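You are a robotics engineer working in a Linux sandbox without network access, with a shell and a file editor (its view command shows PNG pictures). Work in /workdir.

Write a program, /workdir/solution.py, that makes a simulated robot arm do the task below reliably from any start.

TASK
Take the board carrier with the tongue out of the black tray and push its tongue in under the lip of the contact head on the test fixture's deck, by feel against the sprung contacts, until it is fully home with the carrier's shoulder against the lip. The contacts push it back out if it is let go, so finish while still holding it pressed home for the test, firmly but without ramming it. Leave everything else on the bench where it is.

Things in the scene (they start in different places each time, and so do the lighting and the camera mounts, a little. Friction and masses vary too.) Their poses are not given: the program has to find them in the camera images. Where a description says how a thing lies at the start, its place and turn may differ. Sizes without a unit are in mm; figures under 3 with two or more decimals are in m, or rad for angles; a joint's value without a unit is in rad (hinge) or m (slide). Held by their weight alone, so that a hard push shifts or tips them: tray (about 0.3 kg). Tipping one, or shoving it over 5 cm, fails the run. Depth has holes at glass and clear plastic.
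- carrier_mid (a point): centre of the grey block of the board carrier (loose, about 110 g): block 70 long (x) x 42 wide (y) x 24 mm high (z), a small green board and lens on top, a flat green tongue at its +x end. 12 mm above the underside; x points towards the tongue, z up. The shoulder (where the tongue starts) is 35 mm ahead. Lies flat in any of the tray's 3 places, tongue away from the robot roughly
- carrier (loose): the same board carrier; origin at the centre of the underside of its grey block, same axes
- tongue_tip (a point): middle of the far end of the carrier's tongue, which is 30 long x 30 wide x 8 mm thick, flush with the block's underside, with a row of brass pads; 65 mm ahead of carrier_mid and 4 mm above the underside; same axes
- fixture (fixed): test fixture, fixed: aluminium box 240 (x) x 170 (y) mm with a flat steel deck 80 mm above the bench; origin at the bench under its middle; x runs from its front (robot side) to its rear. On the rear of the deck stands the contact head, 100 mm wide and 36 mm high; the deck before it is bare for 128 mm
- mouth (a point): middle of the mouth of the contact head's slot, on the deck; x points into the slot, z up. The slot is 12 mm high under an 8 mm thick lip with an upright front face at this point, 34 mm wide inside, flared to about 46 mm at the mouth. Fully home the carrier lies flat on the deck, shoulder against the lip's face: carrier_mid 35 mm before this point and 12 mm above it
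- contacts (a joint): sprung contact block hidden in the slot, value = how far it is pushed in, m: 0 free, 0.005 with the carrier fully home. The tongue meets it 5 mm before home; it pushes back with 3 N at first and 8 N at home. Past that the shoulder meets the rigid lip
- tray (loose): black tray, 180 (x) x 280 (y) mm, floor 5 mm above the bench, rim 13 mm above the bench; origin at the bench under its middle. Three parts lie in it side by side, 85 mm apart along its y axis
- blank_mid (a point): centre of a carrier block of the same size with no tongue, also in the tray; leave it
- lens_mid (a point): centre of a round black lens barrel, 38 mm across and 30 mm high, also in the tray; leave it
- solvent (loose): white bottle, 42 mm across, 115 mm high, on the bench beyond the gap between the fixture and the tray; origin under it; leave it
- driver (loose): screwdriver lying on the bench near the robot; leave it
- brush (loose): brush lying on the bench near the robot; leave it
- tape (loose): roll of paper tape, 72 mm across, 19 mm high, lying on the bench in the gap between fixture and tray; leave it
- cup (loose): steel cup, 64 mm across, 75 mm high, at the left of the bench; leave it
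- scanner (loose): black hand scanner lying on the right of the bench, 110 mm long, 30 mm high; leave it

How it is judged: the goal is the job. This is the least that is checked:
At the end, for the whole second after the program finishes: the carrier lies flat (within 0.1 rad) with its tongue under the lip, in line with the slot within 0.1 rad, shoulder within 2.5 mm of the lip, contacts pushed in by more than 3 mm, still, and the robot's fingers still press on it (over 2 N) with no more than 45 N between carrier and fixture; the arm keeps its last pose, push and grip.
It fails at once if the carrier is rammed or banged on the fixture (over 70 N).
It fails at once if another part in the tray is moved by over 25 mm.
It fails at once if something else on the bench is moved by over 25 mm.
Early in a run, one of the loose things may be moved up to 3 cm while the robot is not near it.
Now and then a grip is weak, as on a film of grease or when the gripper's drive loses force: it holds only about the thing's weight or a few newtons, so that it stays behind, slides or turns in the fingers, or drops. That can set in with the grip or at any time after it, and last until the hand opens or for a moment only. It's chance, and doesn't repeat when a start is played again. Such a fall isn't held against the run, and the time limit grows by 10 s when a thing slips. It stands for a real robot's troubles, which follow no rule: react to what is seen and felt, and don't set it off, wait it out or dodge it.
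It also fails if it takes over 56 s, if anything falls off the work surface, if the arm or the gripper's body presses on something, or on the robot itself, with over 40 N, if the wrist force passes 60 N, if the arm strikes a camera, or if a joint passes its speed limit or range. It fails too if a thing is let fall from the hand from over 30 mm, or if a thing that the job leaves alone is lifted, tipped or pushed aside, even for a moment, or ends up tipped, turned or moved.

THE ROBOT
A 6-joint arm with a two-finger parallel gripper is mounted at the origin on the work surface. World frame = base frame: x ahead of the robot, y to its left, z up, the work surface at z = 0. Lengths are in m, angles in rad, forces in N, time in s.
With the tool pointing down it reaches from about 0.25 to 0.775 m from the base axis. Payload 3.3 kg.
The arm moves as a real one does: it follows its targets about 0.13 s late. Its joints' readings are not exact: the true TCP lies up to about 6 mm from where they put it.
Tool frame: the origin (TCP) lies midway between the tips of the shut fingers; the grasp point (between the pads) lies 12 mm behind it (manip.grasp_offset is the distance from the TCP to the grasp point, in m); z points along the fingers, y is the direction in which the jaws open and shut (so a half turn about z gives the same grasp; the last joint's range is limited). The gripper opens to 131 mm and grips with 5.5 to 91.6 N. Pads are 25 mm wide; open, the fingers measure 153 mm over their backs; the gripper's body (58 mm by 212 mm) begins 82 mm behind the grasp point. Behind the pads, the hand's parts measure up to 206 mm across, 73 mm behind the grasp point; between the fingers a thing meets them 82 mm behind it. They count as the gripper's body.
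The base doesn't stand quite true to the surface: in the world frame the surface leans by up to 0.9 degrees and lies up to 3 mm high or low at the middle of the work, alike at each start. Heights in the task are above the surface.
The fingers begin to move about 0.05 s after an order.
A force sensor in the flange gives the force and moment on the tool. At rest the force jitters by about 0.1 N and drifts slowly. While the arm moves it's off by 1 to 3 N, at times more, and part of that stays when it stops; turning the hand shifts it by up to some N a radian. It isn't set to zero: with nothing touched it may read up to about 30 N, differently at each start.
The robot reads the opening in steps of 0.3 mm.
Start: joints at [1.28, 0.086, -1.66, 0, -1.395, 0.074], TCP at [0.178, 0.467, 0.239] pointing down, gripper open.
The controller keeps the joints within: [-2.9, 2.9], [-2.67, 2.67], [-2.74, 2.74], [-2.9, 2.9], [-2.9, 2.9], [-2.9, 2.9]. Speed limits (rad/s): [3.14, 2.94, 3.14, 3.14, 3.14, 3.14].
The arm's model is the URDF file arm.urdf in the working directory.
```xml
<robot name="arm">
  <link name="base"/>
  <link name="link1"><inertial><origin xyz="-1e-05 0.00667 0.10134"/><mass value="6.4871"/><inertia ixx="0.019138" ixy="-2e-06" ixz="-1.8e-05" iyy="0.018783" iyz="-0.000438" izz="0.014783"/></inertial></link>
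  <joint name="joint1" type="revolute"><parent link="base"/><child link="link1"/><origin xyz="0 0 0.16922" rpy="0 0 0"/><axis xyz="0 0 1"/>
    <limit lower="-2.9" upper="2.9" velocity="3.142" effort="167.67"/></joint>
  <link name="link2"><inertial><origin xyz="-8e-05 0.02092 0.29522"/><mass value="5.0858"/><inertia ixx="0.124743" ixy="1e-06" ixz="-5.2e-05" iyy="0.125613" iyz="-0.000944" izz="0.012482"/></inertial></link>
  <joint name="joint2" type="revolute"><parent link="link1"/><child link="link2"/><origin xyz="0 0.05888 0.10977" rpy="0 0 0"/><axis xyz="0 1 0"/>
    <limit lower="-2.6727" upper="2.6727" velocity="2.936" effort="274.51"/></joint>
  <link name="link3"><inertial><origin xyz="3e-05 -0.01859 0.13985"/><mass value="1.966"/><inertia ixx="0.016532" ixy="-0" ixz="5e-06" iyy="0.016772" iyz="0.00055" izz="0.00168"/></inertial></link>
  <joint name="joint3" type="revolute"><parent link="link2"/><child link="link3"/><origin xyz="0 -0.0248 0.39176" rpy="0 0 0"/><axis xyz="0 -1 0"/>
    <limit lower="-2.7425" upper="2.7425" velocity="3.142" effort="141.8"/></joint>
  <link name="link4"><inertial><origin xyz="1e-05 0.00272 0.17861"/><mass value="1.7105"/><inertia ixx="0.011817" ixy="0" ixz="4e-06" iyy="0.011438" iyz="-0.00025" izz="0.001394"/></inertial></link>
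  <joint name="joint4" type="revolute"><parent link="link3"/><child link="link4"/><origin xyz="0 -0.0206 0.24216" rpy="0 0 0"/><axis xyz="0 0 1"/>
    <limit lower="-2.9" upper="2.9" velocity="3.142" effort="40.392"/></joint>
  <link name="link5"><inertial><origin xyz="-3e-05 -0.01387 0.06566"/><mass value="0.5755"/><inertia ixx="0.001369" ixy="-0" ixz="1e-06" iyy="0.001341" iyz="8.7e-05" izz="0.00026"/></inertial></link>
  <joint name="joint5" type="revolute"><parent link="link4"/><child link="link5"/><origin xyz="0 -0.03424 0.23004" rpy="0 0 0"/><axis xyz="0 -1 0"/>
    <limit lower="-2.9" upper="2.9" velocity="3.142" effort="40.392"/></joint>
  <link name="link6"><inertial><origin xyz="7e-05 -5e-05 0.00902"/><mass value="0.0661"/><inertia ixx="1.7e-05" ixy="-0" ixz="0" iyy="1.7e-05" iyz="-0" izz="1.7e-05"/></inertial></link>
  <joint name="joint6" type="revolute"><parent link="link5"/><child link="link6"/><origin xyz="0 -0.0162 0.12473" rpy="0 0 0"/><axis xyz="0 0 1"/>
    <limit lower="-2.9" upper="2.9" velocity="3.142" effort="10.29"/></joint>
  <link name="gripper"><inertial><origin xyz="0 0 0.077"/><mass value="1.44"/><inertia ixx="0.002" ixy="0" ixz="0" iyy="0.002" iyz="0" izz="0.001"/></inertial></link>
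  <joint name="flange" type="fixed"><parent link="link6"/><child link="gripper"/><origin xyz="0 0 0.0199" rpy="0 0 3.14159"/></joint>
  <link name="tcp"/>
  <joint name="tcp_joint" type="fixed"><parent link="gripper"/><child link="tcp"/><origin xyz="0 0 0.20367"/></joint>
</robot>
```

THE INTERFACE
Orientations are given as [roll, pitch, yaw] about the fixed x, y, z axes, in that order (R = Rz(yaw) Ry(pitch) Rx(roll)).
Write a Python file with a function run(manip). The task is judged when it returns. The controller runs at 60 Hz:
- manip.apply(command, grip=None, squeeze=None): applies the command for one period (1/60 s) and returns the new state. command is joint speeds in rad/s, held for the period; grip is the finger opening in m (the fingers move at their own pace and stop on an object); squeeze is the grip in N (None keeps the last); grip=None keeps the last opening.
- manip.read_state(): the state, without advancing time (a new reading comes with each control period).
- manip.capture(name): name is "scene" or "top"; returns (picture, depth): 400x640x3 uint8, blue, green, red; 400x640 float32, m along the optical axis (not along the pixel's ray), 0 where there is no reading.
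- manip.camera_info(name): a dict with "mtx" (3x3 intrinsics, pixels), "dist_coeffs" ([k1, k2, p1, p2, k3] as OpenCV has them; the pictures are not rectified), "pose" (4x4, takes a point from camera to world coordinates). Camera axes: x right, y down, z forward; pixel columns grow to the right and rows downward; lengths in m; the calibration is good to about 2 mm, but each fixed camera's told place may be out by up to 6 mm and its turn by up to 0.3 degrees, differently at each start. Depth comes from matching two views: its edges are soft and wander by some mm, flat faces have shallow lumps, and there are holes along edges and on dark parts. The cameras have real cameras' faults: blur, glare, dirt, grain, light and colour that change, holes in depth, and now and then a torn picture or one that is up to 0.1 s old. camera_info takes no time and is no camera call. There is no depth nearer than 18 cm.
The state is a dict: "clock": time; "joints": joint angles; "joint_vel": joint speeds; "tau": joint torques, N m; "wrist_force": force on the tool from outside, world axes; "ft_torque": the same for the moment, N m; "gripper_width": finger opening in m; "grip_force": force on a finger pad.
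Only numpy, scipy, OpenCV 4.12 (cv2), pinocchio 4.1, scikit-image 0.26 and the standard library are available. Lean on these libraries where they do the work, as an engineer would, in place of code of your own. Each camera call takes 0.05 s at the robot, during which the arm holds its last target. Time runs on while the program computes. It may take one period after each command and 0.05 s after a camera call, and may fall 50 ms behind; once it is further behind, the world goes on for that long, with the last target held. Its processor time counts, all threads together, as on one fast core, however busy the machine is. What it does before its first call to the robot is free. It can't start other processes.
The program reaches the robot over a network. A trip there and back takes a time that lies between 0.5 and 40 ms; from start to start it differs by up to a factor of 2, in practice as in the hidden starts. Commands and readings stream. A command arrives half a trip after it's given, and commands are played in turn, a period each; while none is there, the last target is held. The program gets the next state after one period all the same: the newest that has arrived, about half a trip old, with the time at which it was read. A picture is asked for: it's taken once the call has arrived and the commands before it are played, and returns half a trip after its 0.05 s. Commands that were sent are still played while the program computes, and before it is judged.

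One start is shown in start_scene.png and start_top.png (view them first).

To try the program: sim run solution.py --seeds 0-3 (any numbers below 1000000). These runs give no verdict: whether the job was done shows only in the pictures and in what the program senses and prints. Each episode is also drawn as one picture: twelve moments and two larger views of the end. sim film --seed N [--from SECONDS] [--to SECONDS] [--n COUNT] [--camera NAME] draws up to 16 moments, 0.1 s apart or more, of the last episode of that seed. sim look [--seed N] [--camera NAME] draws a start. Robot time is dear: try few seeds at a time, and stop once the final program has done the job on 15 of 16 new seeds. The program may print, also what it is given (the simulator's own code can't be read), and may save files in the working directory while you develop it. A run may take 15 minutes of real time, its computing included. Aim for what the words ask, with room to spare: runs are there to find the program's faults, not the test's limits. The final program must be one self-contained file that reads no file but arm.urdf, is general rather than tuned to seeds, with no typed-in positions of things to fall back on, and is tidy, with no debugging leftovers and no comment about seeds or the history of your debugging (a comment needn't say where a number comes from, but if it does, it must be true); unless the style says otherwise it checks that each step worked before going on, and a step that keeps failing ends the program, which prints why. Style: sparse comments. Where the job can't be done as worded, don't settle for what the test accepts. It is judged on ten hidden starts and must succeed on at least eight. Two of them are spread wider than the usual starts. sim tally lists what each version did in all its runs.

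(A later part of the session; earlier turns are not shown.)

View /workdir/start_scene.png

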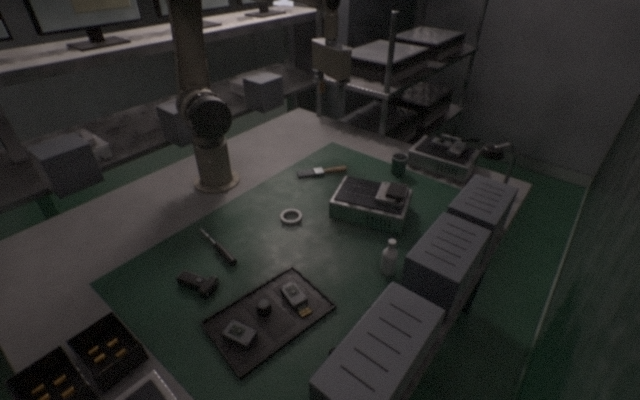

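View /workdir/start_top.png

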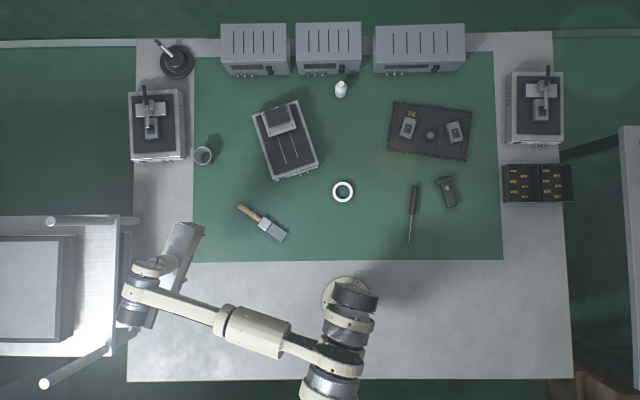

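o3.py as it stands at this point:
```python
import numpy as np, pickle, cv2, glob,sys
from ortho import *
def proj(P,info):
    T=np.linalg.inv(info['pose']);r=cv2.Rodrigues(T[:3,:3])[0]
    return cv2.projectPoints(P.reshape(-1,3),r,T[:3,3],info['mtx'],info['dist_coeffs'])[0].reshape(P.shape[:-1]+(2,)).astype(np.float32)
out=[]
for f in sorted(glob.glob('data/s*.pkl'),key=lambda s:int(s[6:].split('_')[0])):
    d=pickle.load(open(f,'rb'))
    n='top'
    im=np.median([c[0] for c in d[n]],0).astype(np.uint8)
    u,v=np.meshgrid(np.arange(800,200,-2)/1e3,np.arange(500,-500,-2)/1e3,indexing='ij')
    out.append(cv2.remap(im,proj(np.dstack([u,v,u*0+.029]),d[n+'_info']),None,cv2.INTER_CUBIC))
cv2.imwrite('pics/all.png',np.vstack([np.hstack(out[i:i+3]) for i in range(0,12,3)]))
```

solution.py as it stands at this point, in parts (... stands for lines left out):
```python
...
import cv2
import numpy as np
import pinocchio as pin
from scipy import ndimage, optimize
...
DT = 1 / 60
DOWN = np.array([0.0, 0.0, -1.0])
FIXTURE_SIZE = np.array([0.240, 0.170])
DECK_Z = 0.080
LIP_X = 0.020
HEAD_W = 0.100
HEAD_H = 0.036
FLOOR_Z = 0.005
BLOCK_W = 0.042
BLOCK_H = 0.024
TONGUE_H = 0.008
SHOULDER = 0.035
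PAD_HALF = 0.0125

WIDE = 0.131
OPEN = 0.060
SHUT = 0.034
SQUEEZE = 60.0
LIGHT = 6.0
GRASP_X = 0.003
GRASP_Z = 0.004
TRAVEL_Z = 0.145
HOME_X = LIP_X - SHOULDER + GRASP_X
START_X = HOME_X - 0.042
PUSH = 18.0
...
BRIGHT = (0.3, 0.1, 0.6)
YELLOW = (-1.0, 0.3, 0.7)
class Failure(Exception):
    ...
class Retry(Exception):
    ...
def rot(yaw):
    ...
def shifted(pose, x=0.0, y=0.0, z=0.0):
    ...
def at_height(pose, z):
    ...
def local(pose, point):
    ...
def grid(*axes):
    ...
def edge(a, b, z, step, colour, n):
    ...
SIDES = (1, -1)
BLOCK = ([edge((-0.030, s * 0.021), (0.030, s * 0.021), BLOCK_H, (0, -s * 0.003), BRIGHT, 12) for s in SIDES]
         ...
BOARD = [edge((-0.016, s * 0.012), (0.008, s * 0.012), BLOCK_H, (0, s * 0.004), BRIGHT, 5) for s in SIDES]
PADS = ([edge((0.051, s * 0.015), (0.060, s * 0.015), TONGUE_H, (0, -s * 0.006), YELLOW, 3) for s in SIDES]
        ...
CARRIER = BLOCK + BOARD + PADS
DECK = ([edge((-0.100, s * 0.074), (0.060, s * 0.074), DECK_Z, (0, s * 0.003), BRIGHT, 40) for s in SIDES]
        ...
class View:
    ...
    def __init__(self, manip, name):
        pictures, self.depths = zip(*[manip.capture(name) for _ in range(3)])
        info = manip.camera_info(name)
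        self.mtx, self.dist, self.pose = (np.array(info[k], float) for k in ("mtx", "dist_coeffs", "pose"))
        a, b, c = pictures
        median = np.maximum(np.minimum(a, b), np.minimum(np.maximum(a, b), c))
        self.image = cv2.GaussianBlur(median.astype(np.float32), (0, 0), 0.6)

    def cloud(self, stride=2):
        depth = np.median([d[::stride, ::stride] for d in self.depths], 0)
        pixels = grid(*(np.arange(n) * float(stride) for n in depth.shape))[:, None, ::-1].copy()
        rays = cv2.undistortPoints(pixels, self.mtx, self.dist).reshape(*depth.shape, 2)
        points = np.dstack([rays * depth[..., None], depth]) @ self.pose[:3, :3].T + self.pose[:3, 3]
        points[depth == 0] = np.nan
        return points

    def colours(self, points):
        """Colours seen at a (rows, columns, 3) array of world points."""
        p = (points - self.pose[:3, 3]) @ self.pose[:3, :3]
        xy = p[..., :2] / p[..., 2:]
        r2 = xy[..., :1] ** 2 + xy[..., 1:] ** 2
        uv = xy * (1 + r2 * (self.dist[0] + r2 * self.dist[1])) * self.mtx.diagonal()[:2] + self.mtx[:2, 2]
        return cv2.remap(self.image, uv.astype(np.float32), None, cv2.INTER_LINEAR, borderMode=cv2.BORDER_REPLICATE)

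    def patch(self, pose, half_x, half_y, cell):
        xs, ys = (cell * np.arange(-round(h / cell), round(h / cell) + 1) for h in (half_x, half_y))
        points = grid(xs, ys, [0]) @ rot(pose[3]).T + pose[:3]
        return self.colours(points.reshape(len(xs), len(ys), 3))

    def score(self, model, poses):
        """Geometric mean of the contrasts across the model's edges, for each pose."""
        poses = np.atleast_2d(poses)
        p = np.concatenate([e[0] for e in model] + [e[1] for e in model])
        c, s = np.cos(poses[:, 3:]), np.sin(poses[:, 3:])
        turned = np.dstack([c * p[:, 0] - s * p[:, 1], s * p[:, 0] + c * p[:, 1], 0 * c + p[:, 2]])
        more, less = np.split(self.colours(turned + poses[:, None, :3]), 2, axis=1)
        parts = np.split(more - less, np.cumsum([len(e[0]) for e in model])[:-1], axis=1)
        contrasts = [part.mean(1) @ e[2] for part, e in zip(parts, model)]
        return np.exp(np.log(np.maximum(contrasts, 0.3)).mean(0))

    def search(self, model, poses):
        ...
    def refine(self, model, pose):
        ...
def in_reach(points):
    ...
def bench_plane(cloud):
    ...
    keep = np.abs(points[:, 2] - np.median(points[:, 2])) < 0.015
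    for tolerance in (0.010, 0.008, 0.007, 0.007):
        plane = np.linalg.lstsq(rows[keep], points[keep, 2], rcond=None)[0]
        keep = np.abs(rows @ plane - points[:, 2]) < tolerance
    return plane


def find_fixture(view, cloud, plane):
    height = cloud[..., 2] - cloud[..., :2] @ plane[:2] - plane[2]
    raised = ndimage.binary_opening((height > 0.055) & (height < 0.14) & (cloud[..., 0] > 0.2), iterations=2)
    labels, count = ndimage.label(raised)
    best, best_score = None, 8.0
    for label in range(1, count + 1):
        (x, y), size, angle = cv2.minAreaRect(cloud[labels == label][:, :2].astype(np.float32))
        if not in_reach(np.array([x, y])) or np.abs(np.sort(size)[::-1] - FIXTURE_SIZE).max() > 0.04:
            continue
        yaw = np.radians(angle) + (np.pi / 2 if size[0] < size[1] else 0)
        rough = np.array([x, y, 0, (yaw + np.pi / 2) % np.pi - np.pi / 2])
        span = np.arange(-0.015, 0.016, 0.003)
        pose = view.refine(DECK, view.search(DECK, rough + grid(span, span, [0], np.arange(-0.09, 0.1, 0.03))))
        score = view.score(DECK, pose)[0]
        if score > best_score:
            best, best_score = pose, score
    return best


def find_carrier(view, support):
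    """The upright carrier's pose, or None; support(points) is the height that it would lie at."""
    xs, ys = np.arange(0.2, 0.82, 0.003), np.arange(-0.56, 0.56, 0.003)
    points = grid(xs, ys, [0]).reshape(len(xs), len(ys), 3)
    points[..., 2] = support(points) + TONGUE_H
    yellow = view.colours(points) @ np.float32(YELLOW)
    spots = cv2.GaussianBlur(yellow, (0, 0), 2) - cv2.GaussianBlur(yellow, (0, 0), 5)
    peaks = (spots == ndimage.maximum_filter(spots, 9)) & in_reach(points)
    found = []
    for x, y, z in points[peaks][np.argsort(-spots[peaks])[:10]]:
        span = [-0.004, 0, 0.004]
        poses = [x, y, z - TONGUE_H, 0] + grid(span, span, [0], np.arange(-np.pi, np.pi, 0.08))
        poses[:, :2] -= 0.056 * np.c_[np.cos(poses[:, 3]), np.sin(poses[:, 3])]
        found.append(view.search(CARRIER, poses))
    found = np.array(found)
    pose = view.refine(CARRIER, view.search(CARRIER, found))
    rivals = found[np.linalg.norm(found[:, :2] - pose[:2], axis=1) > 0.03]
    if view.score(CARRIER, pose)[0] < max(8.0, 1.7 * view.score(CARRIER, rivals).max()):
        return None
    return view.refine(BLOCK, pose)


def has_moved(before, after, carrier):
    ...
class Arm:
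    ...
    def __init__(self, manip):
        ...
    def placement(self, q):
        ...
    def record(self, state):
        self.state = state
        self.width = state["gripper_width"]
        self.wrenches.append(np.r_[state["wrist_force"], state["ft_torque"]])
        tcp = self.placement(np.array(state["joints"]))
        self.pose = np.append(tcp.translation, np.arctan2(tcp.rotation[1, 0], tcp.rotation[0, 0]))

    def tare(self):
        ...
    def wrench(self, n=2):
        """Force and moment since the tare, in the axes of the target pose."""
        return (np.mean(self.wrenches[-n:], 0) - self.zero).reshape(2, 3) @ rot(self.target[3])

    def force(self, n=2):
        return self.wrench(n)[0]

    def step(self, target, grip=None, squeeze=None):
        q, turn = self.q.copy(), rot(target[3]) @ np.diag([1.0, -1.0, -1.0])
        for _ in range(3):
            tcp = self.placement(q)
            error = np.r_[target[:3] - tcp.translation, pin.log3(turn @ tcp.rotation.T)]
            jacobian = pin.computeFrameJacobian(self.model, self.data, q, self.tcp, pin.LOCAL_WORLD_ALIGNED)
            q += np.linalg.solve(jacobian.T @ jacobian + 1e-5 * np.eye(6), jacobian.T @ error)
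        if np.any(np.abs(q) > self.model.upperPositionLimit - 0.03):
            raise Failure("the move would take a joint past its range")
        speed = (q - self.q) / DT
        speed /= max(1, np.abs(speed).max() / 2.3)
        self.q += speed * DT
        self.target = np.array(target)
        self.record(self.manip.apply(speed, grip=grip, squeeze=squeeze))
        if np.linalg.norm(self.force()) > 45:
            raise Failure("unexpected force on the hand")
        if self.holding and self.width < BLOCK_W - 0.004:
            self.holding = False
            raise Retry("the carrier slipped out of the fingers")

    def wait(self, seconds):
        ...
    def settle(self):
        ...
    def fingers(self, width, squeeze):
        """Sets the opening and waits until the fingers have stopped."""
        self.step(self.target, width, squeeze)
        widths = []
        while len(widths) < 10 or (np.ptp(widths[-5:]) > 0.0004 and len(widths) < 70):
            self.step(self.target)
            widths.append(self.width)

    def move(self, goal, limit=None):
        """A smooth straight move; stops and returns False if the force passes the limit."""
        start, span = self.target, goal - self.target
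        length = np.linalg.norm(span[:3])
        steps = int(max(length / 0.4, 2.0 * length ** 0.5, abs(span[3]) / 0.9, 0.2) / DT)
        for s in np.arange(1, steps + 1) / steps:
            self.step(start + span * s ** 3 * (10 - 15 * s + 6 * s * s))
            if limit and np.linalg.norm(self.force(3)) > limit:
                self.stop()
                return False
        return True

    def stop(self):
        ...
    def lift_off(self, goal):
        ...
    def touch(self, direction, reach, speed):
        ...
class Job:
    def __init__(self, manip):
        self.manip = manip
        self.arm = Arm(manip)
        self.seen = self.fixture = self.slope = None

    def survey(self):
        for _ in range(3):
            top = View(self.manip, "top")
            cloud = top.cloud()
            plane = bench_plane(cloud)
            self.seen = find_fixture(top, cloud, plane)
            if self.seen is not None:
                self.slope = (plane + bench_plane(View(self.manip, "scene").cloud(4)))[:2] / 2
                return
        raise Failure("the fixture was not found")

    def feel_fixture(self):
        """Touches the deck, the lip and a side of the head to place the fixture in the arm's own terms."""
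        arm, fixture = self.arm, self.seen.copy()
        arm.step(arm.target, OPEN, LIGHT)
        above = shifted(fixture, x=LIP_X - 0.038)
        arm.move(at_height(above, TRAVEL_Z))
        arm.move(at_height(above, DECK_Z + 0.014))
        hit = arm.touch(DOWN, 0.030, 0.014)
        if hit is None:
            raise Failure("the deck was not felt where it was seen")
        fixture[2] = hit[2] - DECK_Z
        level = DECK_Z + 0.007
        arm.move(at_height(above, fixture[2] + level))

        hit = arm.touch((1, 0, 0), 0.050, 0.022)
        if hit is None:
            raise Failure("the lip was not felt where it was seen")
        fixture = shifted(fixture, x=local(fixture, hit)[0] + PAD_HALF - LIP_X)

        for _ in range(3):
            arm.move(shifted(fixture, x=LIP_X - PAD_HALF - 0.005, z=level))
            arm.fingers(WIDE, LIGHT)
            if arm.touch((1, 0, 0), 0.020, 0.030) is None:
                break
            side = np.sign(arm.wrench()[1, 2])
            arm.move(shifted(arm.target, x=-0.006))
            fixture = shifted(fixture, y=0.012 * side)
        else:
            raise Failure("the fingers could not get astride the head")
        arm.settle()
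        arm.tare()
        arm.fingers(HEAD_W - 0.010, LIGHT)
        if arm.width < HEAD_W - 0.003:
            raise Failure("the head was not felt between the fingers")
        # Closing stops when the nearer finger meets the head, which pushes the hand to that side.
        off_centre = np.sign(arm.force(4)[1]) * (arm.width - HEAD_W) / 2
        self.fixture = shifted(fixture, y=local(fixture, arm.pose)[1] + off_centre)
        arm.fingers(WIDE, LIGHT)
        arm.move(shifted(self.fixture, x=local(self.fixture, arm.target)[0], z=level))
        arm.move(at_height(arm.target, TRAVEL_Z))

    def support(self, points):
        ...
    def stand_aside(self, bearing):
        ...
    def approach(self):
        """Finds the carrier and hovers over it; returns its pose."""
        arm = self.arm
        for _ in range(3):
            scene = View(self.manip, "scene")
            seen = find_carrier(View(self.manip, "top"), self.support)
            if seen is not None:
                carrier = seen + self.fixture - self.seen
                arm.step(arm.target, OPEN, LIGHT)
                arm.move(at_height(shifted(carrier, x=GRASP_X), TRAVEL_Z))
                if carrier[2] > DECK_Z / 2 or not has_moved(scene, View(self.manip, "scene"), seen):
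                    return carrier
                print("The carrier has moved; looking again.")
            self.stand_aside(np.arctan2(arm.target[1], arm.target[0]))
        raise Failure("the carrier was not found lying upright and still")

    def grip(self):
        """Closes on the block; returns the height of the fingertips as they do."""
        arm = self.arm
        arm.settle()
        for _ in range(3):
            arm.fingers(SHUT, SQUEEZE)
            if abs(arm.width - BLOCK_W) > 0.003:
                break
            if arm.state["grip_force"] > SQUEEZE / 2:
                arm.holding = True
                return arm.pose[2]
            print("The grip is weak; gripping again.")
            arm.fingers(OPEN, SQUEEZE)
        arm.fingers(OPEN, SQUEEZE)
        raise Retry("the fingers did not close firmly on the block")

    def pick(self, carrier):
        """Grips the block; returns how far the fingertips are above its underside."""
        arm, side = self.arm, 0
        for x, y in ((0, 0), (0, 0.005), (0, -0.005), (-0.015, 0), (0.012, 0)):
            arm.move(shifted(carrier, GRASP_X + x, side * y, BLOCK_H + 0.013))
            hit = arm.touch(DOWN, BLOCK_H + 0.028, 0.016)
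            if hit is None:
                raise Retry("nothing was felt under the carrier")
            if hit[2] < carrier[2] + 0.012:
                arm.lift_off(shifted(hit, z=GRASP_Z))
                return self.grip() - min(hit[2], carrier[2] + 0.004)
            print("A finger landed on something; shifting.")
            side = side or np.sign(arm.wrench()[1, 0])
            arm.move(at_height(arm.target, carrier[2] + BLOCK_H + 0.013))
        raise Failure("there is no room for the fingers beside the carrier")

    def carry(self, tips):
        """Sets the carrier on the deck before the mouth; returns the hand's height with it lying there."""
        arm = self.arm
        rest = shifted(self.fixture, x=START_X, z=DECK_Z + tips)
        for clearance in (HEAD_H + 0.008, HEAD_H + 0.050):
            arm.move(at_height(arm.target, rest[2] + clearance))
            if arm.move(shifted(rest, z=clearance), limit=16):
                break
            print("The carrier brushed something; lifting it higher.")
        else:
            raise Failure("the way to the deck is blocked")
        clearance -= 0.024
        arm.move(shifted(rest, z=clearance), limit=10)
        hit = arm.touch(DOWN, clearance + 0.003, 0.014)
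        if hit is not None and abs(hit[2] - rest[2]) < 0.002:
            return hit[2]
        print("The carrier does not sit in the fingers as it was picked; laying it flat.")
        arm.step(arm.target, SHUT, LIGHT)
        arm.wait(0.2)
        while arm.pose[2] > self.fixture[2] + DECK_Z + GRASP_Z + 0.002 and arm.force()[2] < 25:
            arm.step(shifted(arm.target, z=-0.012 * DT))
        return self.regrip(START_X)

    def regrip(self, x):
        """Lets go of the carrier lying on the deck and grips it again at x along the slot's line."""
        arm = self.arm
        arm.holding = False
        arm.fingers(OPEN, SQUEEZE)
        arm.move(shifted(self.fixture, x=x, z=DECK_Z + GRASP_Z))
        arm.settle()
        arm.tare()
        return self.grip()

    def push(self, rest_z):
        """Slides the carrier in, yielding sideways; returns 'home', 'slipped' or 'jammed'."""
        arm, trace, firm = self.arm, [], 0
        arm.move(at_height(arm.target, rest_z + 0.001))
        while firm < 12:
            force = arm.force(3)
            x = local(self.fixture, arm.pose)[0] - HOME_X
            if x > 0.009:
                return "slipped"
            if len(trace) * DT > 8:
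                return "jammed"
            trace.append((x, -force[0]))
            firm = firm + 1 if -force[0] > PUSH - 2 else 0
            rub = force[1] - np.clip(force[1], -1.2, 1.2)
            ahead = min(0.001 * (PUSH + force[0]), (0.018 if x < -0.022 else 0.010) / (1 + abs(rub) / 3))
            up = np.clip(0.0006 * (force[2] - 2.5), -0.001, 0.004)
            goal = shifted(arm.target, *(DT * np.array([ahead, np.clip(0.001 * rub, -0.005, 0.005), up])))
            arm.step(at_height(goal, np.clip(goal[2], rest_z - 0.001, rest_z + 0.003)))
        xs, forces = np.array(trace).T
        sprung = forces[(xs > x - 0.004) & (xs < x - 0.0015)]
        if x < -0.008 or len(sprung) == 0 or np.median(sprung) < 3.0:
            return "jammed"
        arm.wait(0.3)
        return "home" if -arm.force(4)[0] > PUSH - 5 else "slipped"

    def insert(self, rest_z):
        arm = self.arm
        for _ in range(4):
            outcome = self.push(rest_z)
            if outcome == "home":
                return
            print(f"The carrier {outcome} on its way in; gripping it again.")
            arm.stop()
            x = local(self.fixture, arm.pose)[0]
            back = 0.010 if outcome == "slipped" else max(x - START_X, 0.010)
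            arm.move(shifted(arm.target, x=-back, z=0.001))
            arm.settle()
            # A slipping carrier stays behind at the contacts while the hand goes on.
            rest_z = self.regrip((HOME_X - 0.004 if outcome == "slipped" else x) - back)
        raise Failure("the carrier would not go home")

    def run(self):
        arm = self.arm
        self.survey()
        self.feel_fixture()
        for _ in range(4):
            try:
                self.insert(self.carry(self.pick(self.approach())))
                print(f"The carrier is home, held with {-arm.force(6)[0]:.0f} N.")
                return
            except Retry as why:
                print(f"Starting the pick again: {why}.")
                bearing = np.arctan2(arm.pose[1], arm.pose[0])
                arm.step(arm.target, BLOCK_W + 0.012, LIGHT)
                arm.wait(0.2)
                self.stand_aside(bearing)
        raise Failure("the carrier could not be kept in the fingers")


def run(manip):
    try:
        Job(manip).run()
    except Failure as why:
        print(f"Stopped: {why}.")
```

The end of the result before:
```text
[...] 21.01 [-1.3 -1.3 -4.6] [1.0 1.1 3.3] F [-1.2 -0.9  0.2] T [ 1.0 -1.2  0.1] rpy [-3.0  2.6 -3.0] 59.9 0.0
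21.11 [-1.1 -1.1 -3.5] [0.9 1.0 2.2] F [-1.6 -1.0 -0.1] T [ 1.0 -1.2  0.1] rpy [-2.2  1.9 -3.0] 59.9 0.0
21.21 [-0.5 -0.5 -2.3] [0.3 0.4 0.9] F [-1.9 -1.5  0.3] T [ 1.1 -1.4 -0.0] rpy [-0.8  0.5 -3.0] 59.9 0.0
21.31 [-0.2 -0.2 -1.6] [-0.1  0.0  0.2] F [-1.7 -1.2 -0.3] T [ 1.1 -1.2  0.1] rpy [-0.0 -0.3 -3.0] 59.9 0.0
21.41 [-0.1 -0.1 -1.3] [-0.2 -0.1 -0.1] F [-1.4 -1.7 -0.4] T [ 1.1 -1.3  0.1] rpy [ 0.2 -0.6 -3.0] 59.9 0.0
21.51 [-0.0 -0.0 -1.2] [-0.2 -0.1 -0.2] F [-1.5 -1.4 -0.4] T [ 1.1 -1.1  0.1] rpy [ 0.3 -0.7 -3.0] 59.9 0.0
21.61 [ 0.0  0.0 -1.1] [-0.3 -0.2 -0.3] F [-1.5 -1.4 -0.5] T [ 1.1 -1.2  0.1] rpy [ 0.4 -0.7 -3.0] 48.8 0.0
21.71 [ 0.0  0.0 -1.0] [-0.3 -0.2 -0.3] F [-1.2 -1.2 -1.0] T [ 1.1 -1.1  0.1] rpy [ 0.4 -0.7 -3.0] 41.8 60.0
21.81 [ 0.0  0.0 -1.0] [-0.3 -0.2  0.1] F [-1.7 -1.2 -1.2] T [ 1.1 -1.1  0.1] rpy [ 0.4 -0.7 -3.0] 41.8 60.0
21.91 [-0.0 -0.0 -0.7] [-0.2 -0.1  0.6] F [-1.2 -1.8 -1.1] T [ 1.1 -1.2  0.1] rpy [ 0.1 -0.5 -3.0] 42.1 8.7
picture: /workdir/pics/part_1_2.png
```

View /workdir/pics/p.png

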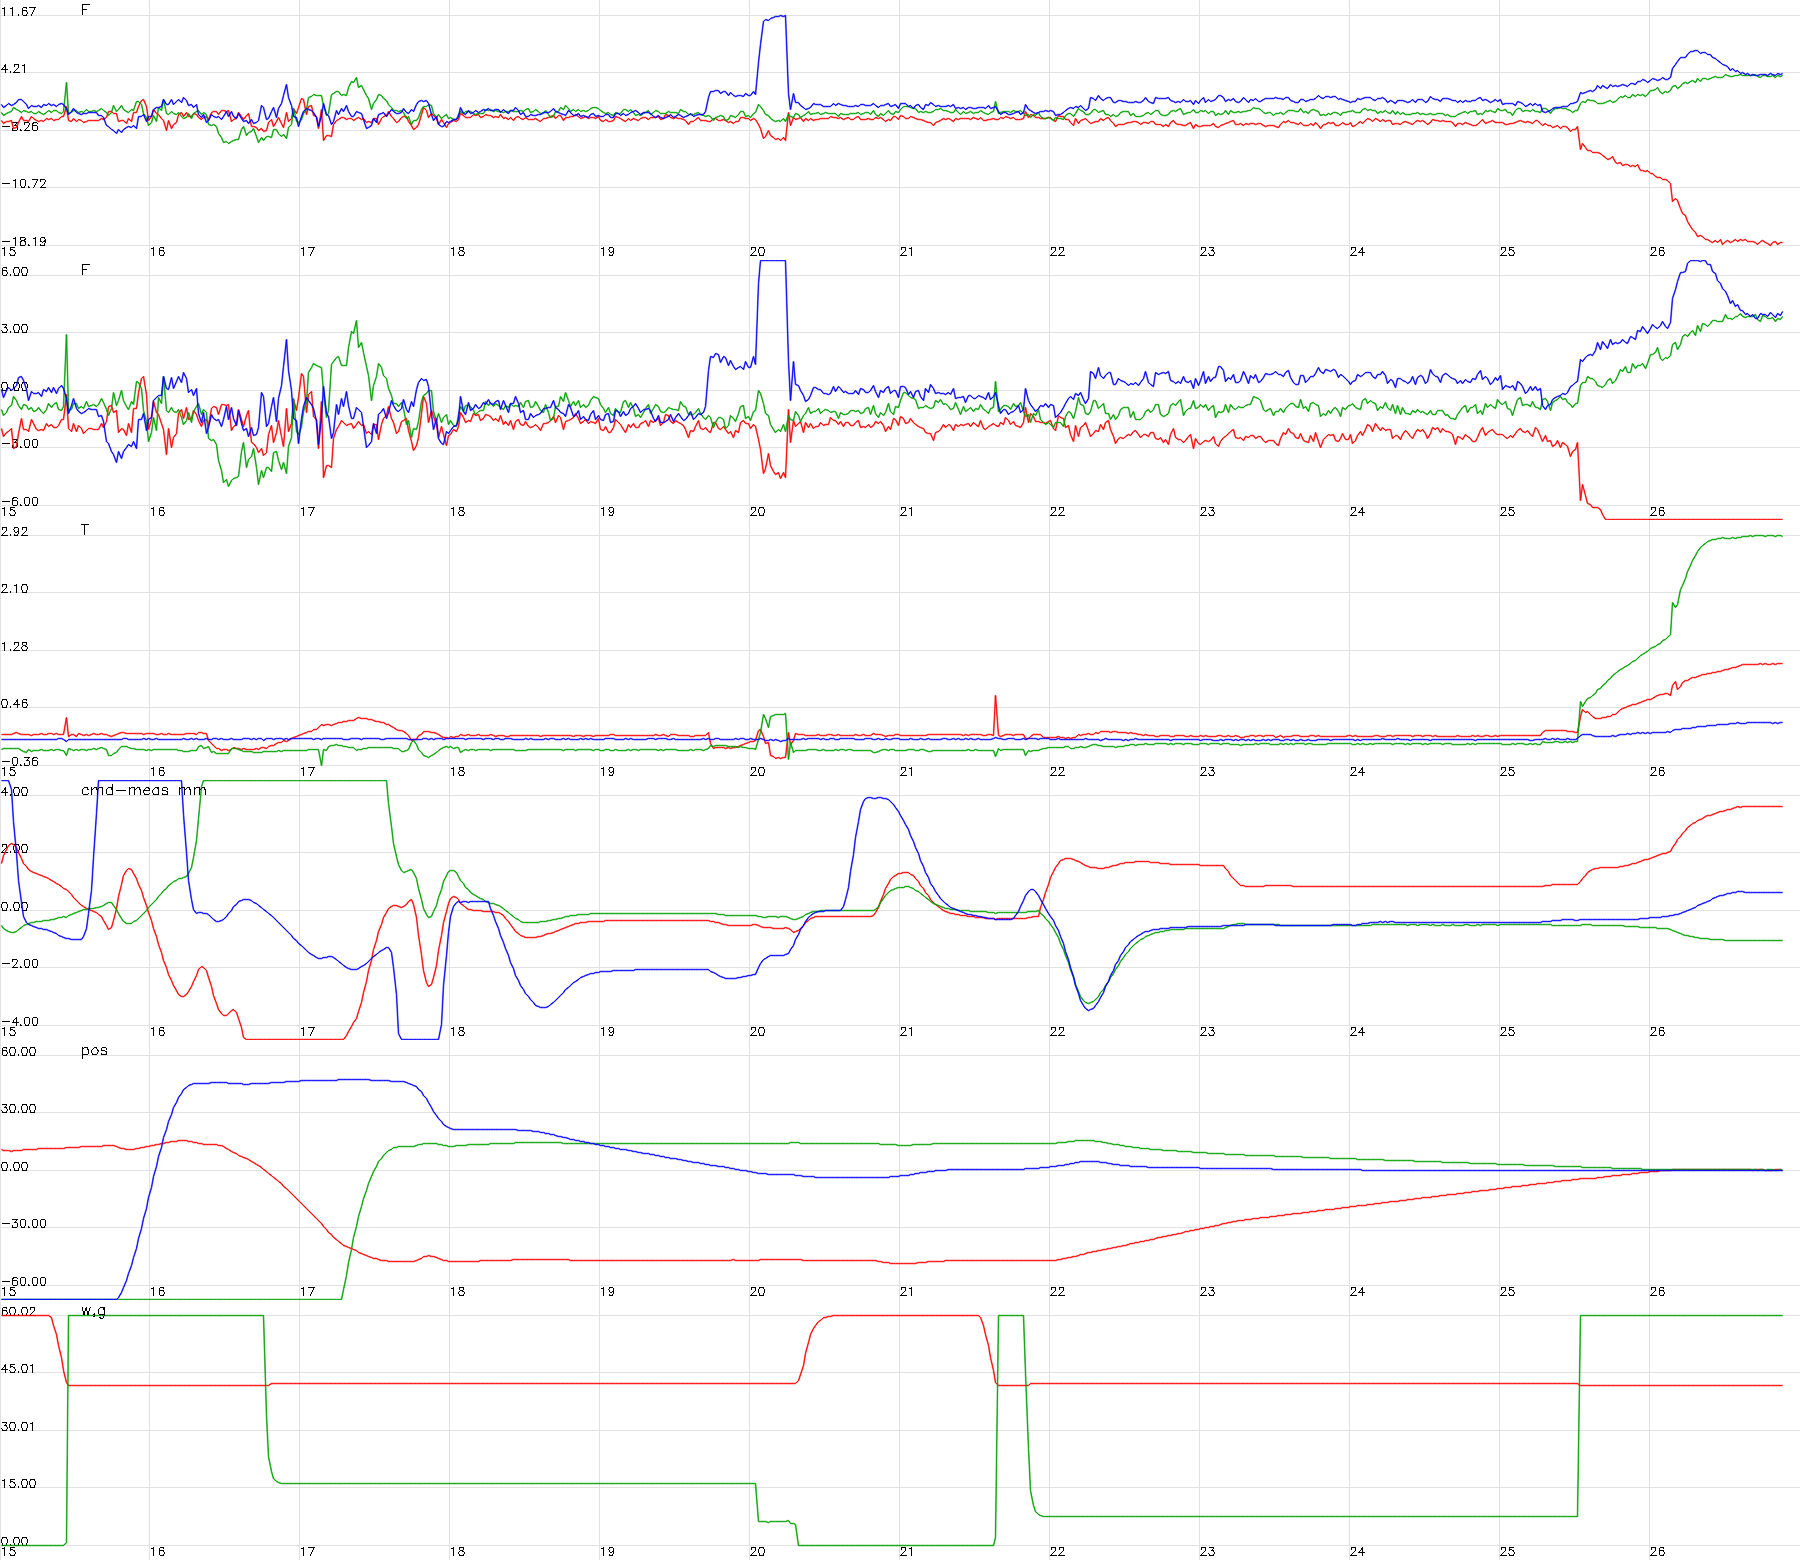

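```bash
cd /workdir; python3 - <<'E'
s=open('solution.py').read()
def rep(a,b):
    global s
    assert s.count(a)==1,a
    s=s.replace(a,b)
def between(a,b,new):
    global s
    i=s.index(a);j=s.index(b,i);s=s[:i]+new+s[j:]
rep("PAD_HALF = 0.0125\n","PAD_HALF = 0.0125\nBODY_HALF = np.array([0.029, 0.106])\nBODY_Z = 0.085\n")
between("    def cloud(self","    def patch(",'''    def cloud(self):
        """World points for every second pixel; NaN where there is no depth."""
        depth = np.median([d[::2, ::2] for d in self.depths], 0)
        pixels = grid(*(np.arange(n) * 2.0 for n in depth.shape))[:, None, ::-1].copy()
        rays = cv2.undistortPoints(pixels, self.mtx, self.dist).reshape(*depth.shape, 2)
        points = np.dstack([rays * depth[..., None], depth]) @ self.pose[:3, :3].T + self.pose[:3, 3]
        points[depth == 0] = np.nan
        return points

    def pixels(self, points):
        p = (points - self.pose[:3, 3]) @ self.pose[:3, :3]
        xy = p[..., :2] / p[..., 2:]
        r2 = xy[..., :1] ** 2 + xy[..., 1:] ** 2
        return np.float32(xy * (1 + r2 * (self.dist[0] + r2 * self.dist[1])) * self.mtx.diagonal()[:2] + self.mtx[:2, 2])

    def colours(self, points):
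        return cv2.remap(self.image, self.pixels(points), None, cv2.INTER_LINEAR, borderMode=cv2.BORDER_REPLICATE)

''')
rep('''        """Geometric mean of the contrasts across the model's edges, for each pose."""''','''        """Harmonic mean of the contrasts across the model's edges, for each pose."""''')
rep("return np.exp(np.log(np.maximum(contrasts, 0.3)).mean(0))","return 1 / np.mean(1 / np.maximum(contrasts, 0.5), 0)")
between("def find_fixture(","    points[..., 2] = support",'''def heights(cloud, plane):
    return cloud[..., 2] - cloud[..., :2] @ plane[:2] - plane[2]


def bench_grid(cell, z=0.0):
    xs, ys = np.arange(0.15, 0.90, cell), np.arange(-0.62, 0.62, cell)
    return grid(xs, ys, [z]).reshape(len(xs), len(ys), 3)


def find_fixture(view, height):
    """The fixture's pose, or None: a raised rectangle in depth, then the deck's edges in colour."""
    cell = 0.005
    points = bench_grid(cell, DECK_Z)
    raised = np.float32((height > 0.055) & (height < 0.135))
    raised = cv2.remap(raised, view.pixels(points) / 2, None, cv2.INTER_LINEAR)
    axis = cell * np.arange(-34, 35)
    matches = []
    for yaw in np.arange(-1.2, 1.21, 0.06):
        outside = (np.abs(grid(axis, axis) @ rot(yaw)[:2, :2]) - FIXTURE_SIZE / 2).max(1)
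        kernel = np.float32(np.select([outside < 0, outside < 0.02], [1, -1])).reshape(len(axis), -1)
        match = cv2.filter2D(raised, -1, kernel) * in_reach(points)
        matches.append((match.max(), *points.reshape(-1, 3)[match.argmax(), :2], 0, yaw))
    span = np.arange(-0.015, 0.016, 0.003)
    near = max(matches)[1:] + grid(span, span, [0], np.arange(-0.09, 0.1, 0.03))
    pose = view.refine(DECK, view.search(DECK, near))
    return pose if view.score(DECK, pose)[0] > 8 else None


def find_carrier(view, support):
    """The upright carrier's pose, or None; support(points) is the height that it would lie at."""
    points = bench_grid(0.003)
''')
rep("max(8.0, 1.7 * view.score(CARRIER, rivals).max())","max(6, 1.5 * view.score(CARRIER, rivals).max())")
rep('''        self.width = state["gripper_width"]
''','''        self.width = state["gripper_width"]
        self.weak = state["grip_force"] < 0.6 * SQUEEZE
''')
between("    def move(self","        start, span =",'''    def move(self, goal, until=None):
        """A smooth straight move; stops and returns False as soon as until() holds."""
''')
rep("if limit and np.linalg.norm(self.force(3)) > limit:","if until and until():")
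rep('''    def step(self, target''','''    def bumped(self):
        return np.linalg.norm(self.force(3)) > 14

    def step(self, target''')
rep("self.seen = self.fixture = self.slope = None","self.seen = self.fixture = self.plane = self.slope = self.tall = None")
between("            plane = bench_plane(cloud)\n","                return\n",'''            self.plane = bench_plane(cloud)
            self.seen = find_fixture(top, heights(cloud, self.plane))
            if self.seen is not None:
                self.slope = (self.plane + bench_plane(View(self.manip, "scene").cloud()))[:2] / 2
''')
between('''            scene = View(self.manip, "scene")''',"                arm.step(arm.target, OPEN",'''            scene, top = View(self.manip, "scene"), View(self.manip, "top")
            seen = find_carrier(top, self.support)
            if seen is not None:
                carrier = seen + self.fixture - self.seen
                cloud = top.cloud()
                self.tall = local(seen, cloud[heights(cloud, self.plane) > seen[2] + BODY_Z])[:, :2]
''')
between("    def grip(self)","    def run(self)",'''    def grip(self):
        """Closes on the block; returns the height of the fingertips as they do."""
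        arm = self.arm
        arm.settle()
        for _ in range(3):
            arm.fingers(SHUT, SQUEEZE)
            if abs(arm.width - BLOCK_W) > 0.003:
                break
            if not arm.weak:
                arm.holding = True
                return arm.pose[2]
            print("The grip is weak; gripping again.")
            arm.fingers(OPEN, SQUEEZE)
        arm.fingers(OPEN, SQUEEZE)
        raise Retry("the fingers did not close firmly on the block")

    def regrip(self, pose):
        """Lets go of the carrier where it rests and grips it again at a pose."""
        arm = self.arm
        arm.holding = False
        arm.fingers(OPEN, SQUEEZE)
        if arm.pose[2] < pose[2] - 0.0015:
            arm.lift_off(pose)
        else:
            arm.move(pose)
        arm.settle()
        arm.tare()
        return self.grip()

    def on_deck(self, x):
        return shifted(self.fixture, x=x, z=DECK_Z + GRASP_Z)

    def body_room(self, x):
        """The gap, up to 12 mm, between tall things and the gripper's body for a grasp shifted by x."""
        return (np.abs(self.tall - [GRASP_X + x, 0]) - BODY_HALF).max(1).min(initial=0.012)

    def pick(self, carrier):
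        """Grips the block; returns the fingertips' shift along it and their height above its underside."""
        arm, side = self.arm, 0
        first, *others = sorted((0, -0.010, -0.020, 0.012), key=self.body_room, reverse=True)
        for x, y in [(first, 0), (first, 0.005), (first, -0.005)] + [(x, 0) for x in others]:
            arm.move(shifted(carrier, GRASP_X + x, side * y, BLOCK_H + 0.013))
            hit = arm.touch(DOWN, BLOCK_H + 0.028, 0.016)
            if hit is None:
                raise Retry("nothing was felt under the carrier")
            if hit[2] < carrier[2] + 0.014:
                arm.lift_off(shifted(hit, z=GRASP_Z))
                return x, self.grip() - min(hit[2], carrier[2] + 0.005)
            print("A finger landed on something; shifting.")
            side = side or np.sign(arm.wrench()[1, 0])
            arm.move(at_height(arm.target, carrier[2] + BLOCK_H + 0.013))
        raise Failure("there is no room for the fingers beside the carrier")

    def lift(self, z):
        arm, start = self.arm, self.arm.target
        for _ in range(3):
            if arm.move(at_height(start, z), lambda: arm.weak):
                return
            print("The grip weakened; putting the carrier back to grip it again.")
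            arm.move(start, arm.bumped)
            self.regrip(start)
        raise Failure("the grip keeps weakening")

    def carry(self, shift, tips):
        """Sets the carrier on the deck before the mouth; returns the hand's height with it lying there."""
        arm = self.arm
        rest = shifted(self.fixture, x=START_X + shift, z=DECK_Z + tips)
        gap = HEAD_H + 0.008
        self.lift(rest[2] + gap)
        if not arm.move(shifted(rest, z=gap), arm.bumped):
            print("The carrier brushed something; lifting it higher.")
            gap += 0.040
            arm.move(at_height(arm.target, rest[2] + gap))
            if not arm.move(shifted(rest, z=gap), arm.bumped):
                raise Failure("the way to the deck is blocked")
        gap -= 0.024
        clear = arm.move(shifted(rest, z=gap), arm.bumped)
        hit = arm.touch(DOWN, gap + 0.001, 0.014) if clear else None
        if hit is not None and abs(hit[2] - rest[2]) < 0.002 and shift == 0 and not arm.weak:
            return hit[2]
        print("The carrier is not held firmly and squarely; laying it flat to grip it again.")
        arm.step(arm.target, SHUT, LIGHT)
        arm.wait(0.2)
        while arm.target[2] > self.on_deck(0)[2] and arm.force()[2] < 25:
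            arm.step(shifted(arm.target, z=-0.014 * DT))
        return self.regrip(self.on_deck(START_X))

    def push(self, rest_z):
        """Slides the carrier in, yielding sideways and upwards; returns 'home', 'slipped' or 'jammed'."""
        arm, trace, firm = self.arm, [], 0
        arm.move(at_height(arm.target, rest_z + 0.001))
        while firm < 12:
            force = arm.force(3)
            x = local(self.fixture, arm.pose)[0] - HOME_X
            if arm.weak or x > 0.012:
                return "slipped"
            if len(trace) * DT > 8:
                return "jammed"
            trace.append((x, -force[0]))
            firm = firm + 1 if -force[0] > PUSH - 2 else 0
            rub = force[1] - np.clip(force[1], -1.2, 1.2)
            ahead = min(0.001 * (PUSH + force[0]), (0.018 if x < -0.022 else 0.010) / (1 + abs(rub) / 3))
            up = np.clip(0.0006 * (force[2] - 2.5), -0.001, 0.004)
            goal = shifted(arm.target, *(DT * np.array([ahead, np.clip(0.001 * rub, -0.005, 0.005), up])))
            arm.step(at_height(goal, np.clip(goal[2], rest_z - 0.001, rest_z + 0.003)))
        # Home is a hard stop in the right place, reached against the contacts' spring.
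        xs, forces = np.array(trace).T
        sprung = forces[(xs > x - 0.004) & (xs < x - 0.0015)]
        if x < -0.011 or len(sprung) == 0 or np.median(sprung) < 3.0:
            return "jammed"
        arm.wait(0.3)
        return "home" if -arm.force(4)[0] > PUSH - 5 and not arm.weak else "slipped"

    def insert(self, rest_z):
        arm = self.arm
        for _ in range(5):
            outcome = self.push(rest_z)
            if outcome == "home":
                return
            print(f"The carrier {outcome} on its way in; gripping it again.")
            arm.stop()
            x = local(self.fixture, arm.pose)[0]
            back = max(x - START_X, 0)
            if outcome == "slipped":
                # A slipping carrier gets no further than the contacts, which must be eased off before letting go.
                back = 0.010 if x > HOME_X - 0.012 else 0
                x = min(x, HOME_X - 0.004)
            arm.move(shifted(arm.target, x=-back))
            arm.settle()
            rest_z = self.regrip(self.on_deck(x - back))
        raise Failure("the carrier would not go home")

''')
rep("self.insert(self.carry(self.pick(self.approach())))","shift, tips = self.pick(self.approach())\n                self.insert(self.carry(shift, tips))")
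open('solution.py','w').write(s)
E
cat > tv2.py <<'E'
from solution import *
import solution as S
import pickle,glob,time
np.set_printoptions(precision=4,suppress=True,linewidth=200)
class M:
    def __init__(s,d,f=None):s.d=d;s.i=0;s.f=f
    def capture(s,n):
        s.i+=1;a,b=s.d[n][s.i%5]
        return (s.f(a) if s.f else a),b
    def camera_info(s,n):return s.d[n+'_info']
for f in sorted(glob.glob('data/s*.pkl'),key=lambda s:int(s[6:].split('_')[0])):
    m=M(pickle.load(open(f,'rb')));t=time.time()
    v=View(m,'top');c=v.cloud();pl=bench_plane(c);fx=find_fixture(v,heights(c,pl));t2=time.time()
    sup=lambda p:0*p[...,0]+.005
    ca=find_carrier(v,sup);t3=time.time()
    sc=v.score(CARRIER,ca)
    tall=local(ca,c[heights(c,pl)>.09])[:,:2];room=(np.abs(tall-[.003,0])-BODY_HALF).max(1).min()
    # hide the carrier, and fade it
    u=v.pixels(shifted(ca,.015,0,.02)[None,None,:3])[0,0];yy,xx=np.mgrid[:400,:640];w=np.exp(-(np.hypot(xx-u[0],yy-u[1])/30)**4)[...,None]
    im=v.image.copy();v.image=np.float32(im*(1-w)+w*80);none=find_carrier(v,sup)
    v.image=np.float32(im*(1-.75*w)+w*.75*200);fade=find_carrier(v,sup)
    v.image=im
    s1,s2=View(m,'scene'),View(m,'scene');mv=[has_moved(s1,s2,ca)]
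    s2.pose=s2.pose.copy();s2.pose[:2,3]+=[.006,.006];mv.append(has_moved(s1,s2,ca))
    print(fx,v.score(DECK,fx).round(),ca,sc.round(),'room %.3f'%room,none,None if fade is None else (fade-ca).round(3),mv,'%.2f %.2f'%(t2-t,t3-t2))
E
python3 tv2.py
```

```text
[ 0.5364 -0.2401  0.      0.0558] [87.] [ 0.4904  0.1986  0.005  -0.3642] [70.] room 0.197 None [ 0.     0.     0.    -0.006] [np.False_, np.True_] 1.11 0.31
[ 0.5552  0.2148  0.     -0.2835] [93.] [ 0.56   -0.2343  0.005  -0.1974] [59.] room 0.171 None [-0.    -0.     0.    -0.007] [np.False_, np.True_] 1.23 0.32
[ 0.5774  0.2129  0.     -0.3414] [72.] [ 0.561  -0.2658  0.005   0.0737] [49.] room 0.151 None [-0.    -0.     0.    -0.001] [np.False_, np.True_] 1.12 0.32
[ 0.5456 -0.2226  0.      0.3151] [84.] [ 0.4615  0.3549  0.005  -0.2661] [50.] room 0.180 [ 0.2564  0.2626  0.005  -2.5536] [ 0.     0.     0.    -0.004] [np.False_, np.True_] 1.24 0.31
[ 0.564   0.2137  0.     -0.0856] [98.] [ 0.5319 -0.2248  0.005  -0.6917] [50.] room 0.128 None [ 0.     0.     0.    -0.007] [np.False_, np.True_] 1.18 0.34
[ 0.5898  0.2288  0.     -0.3005] [87.] [ 0.5353 -0.2683  0.005  -0.3069] [52.] room 0.180 None [-0.     0.     0.     0.002] [np.False_, np.True_] 0.76 0.23
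[ 0.5502 -0.2009  0.     -0.1907] [101.] [ 0.4521  0.2293  0.005  -0.1398] [60.] room 0.177 None [0. 0. 0. 0.] [np.False_, np.True_] 1.00 0.31
[ 0.5302 -0.2374  0.     -0.1546] [92.] [ 0.5697  0.2848  0.005  -0.256 ] [63.] room 0.170 None [-0.     0.     0.     0.001] [np.False_, np.True_] 0.87 0.17
[0.5528 0.266  0.     0.2002] [83.] [ 0.5636 -0.3206  0.005  -0.2783] [45.] room 0.148 None None [np.False_, np.True_] 0.80 0.17
[ 0.5857 -0.1942  0.      0.1928] [90.] [ 0.6206  0.0784  0.005  -0.5586] [72.] room 0.080 None [-0.    -0.     0.     0.009] [np.False_, np.True_] 0.81 0.19
[ 0.5941  0.2071  0.     -0.2463] [78.] [ 0.4703 -0.3998  0.005   0.1664] [53.] room 0.146 None [-0.    -0.     0.    -0.004] [np.False_, np.True_] 0.75 0.19
[ 0.5292  0.23    0.     -0.3312] [36.] [ 0.4202 -0.2142  0.005  -0.0434] [44.] room 0.234 [0.3945 0.2491 0.005  2.7139] [ 0.    -0.     0.     0.001] [np.False_, np.True_] 0.83 0.19
```

```bash
cd /workdir; python3 - <<'E'
s=open('solution.py').read()
s=s.replace("    cell = 0.005\n","    cell = 0.007\n").replace("np.arange(-34, 35)","np.arange(-24, 25)").replace("np.arange(-1.2, 1.21, 0.06)","np.arange(-1.2, 1.21, 0.08)")
s=s.replace("    matches = []\n","    reachable, matches = in_reach(points), []\n").replace("kernel) * in_reach(points)","kernel) * reachable")
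open('solution.py','w').write(s)
s=s.replace("        return 1 / np.mean","        self.last=np.array(contrasts)[:,0]\n        return 1 / np.mean").replace("    if view.score(CARRIER, pose)[0] <","    r=view.score(CARRIER,rivals).max();print('    %.1f %.1f'%(view.score(CARRIER,pose)[0],r),view.last.round())\n    if view.score(CARRIER, pose)[0] <")
open('soldbg.py','w').write(s)
E
sed 's/solution/soldbg/' tv2.py > tv3.py; python3 tv3.py
```

```text
    70.1 3.1 [72. 95. 65. 81. 71. 76. 54. 63. 69.]
    3.2 2.8 [41. 24.  3.  5. 45. 54. 15. -2. 10.]
    18.4 3.1 [19. 24. 16. 25. 18. 19. 14. 17. 18.]
[ 0.5364 -0.2401  0.      0.0558] [87.] [ 0.4904  0.1986  0.005  -0.3642] [70.] room 0.197 None [ 0.     0.     0.    -0.006] [np.False_, np.True_] 0.66 0.31
    60.3 5.4 [48. 71. 53. 69. 51. 57. 67. 63. 75.]
    5.5 4.7 [ 6.  8.  4.  7.  3. 10.  6.  4. 10.]
    15.8 5.4 [13. 19. 13. 21. 13. 14. 17. 17. 20.]
[ 0.555   0.2149  0.     -0.2833] [93.] [ 0.56   -0.2343  0.005  -0.1974] [59.] room 0.171 None [-0.    -0.     0.    -0.007] [np.False_, np.True_] 0.67 0.33
    48.9 2.8 [42. 60. 51. 51. 45. 47. 50. 48. 51.]
    3.0 2.6 [2. 2. 3. 3. 9. 3. 4. 6. 8.]
    13.0 2.8 [11. 16. 13. 17. 11. 12. 13. 13. 13.]
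[ 0.5775  0.2129  0.     -0.3436] [72.] [ 0.561  -0.2658  0.005   0.0737] [49.] room 0.151 None [-0.    -0.     0.    -0.001] [np.False_, np.True_] 0.69 0.29
    50.2 3.5 [59. 61. 56. 55. 53. 57. 39. 39. 45.]
    10.2 3.3 [22. 15.  5. 11. 26. 17.  7. 10.  7.]
    13.4 3.5 [16. 16. 14. 17. 13. 14. 10. 11. 12.]
[ 0.5455 -0.2226  0.      0.3156] [84.] [ 0.4615  0.3549  0.005  -0.2661] [50.] room 0.180 [ 0.2564  0.2626  0.005  -2.5536] [ 0.     0.     0.    -0.004] [np.False_, np.True_] 0.58 0.35
    50.3 3.2 [66. 58. 67. 55. 59. 63. 36. 34. 43.]
    4.9 3.2 [ 4.  4.  5. 44.  1. 15. 25.  8.  6.]
    13.3 3.2 [17. 15. 17. 17. 15. 16. 10.  9. 11.]
[ 0.564   0.2137  0.     -0.0856] [98.] [ 0.5319 -0.2248  0.005  -0.6917] [50.] room 0.128 None [ 0.     0.     0.    -0.007] [np.False_, np.True_] 0.41 0.20
    52.3 3.3 [80. 58. 75. 57. 54. 58. 38. 38. 43.]
    3.6 3.0 [2. 6. 2. 5. 6. 6. 3. 6. 5.]
    13.7 3.3 [21. 15. 19. 17. 14. 15. 10. 10. 11.]
[ 0.5897  0.229   0.     -0.2976] [87.] [ 0.5353 -0.2683  0.005  -0.3069] [52.] room 0.180 None [-0.     0.     0.     0.002] [np.False_, np.True_] 0.44 0.26
    60.2 3.7 [64. 75. 62. 82. 58. 61. 51. 47. 56.]
    5.0 3.7 [ 5.  6.  5. 13.  9. 14.  2.  8.  4.]
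    15.8 3.7 [17. 20. 16. 25. 14. 15. 14. 13. 15.]
[ 0.5501 -0.2009  0.     -0.1907] [101.] [ 0.4521  0.2293  0.005  -0.1398] [60.] room 0.177 None [0. 0. 0. 0.] [np.False_, np.True_] 0.56 0.33
    64.0 3.7 [82. 94. 68. 76. 65. 71. 52. 45. 52.]
    3.0 2.5 [-5.  6. 13.  2.  7. 11. 45. 32. 23.]
    16.9 2.9 [22. 24. 17. 23. 16. 18. 14. 12. 14.]
[ 0.5302 -0.2375  0.     -0.1567] [92.] [ 0.5697  0.2848  0.005  -0.256 ] [63.] room 0.170 None [-0.     0.     0.     0.001] [np.False_, np.True_] 0.44 0.21
    45.1 3.1 [65. 56. 58. 45. 52. 55. 32. 32. 37.]
    3.1 2.9 [ 16.  32.  24.   5. -47.   6.  63.   6.   5.]
    3.1 2.9 [ 16.  32.  24.   5. -47.   6.  63.   6.   5.]
[0.5529 0.266  0.     0.1969] [83.] [ 0.5636 -0.3206  0.005  -0.2783] [45.] room 0.148 None None [np.False_, np.True_] 0.39 0.26
    72.9 4.6 [91. 99. 91. 76. 80. 86. 51. 58. 58.]
    5.3 4.2 [ 5. 13.  5. 21.  2. 47.  4. 12.  6.]
    19.0 4.6 [24. 26. 23. 21. 20. 22. 14. 15. 15.]
[ 0.5856 -0.1942  0.      0.193 ] [90.] [ 0.6206  0.0784  0.005  -0.5586] [72.] room 0.080 None [-0.    -0.     0.     0.009] [np.False_, np.True_] 0.38 0.19
    53.8 3.9 [39. 59. 58. 55. 54. 54. 53. 56. 64.]
    3.2 2.9 [ 17.  19. -11.   7.  25.  26.   5.   9.   7.]
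    14.3 2.9 [10. 16. 15. 18. 14. 14. 14. 15. 17.]
[ 0.5943  0.2071  0.     -0.2446] [78.] [ 0.4703 -0.3998  0.005   0.1664] [53.] room 0.146 None [-0.    -0.     0.    -0.004] [np.False_, np.True_] 0.38 0.20
    44.5 5.7 [57. 45. 58. 45. 36. 38. 45. 42. 44.]
    7.5 3.7 [ 5.  6.  7. 11.  8.  6.  6. 13. 14.]
    11.6 5.7 [15. 12. 15. 13.  9. 10. 12. 11. 12.]
[ 0.5291  0.2298  0.     -0.3328] [36.] [ 0.4202 -0.2142  0.005  -0.0434] [44.] room 0.234 [0.3945 0.2491 0.005  2.7139] [ 0.    -0.     0.     0.001] [np.False_, np.True_] 0.54 0.31
```

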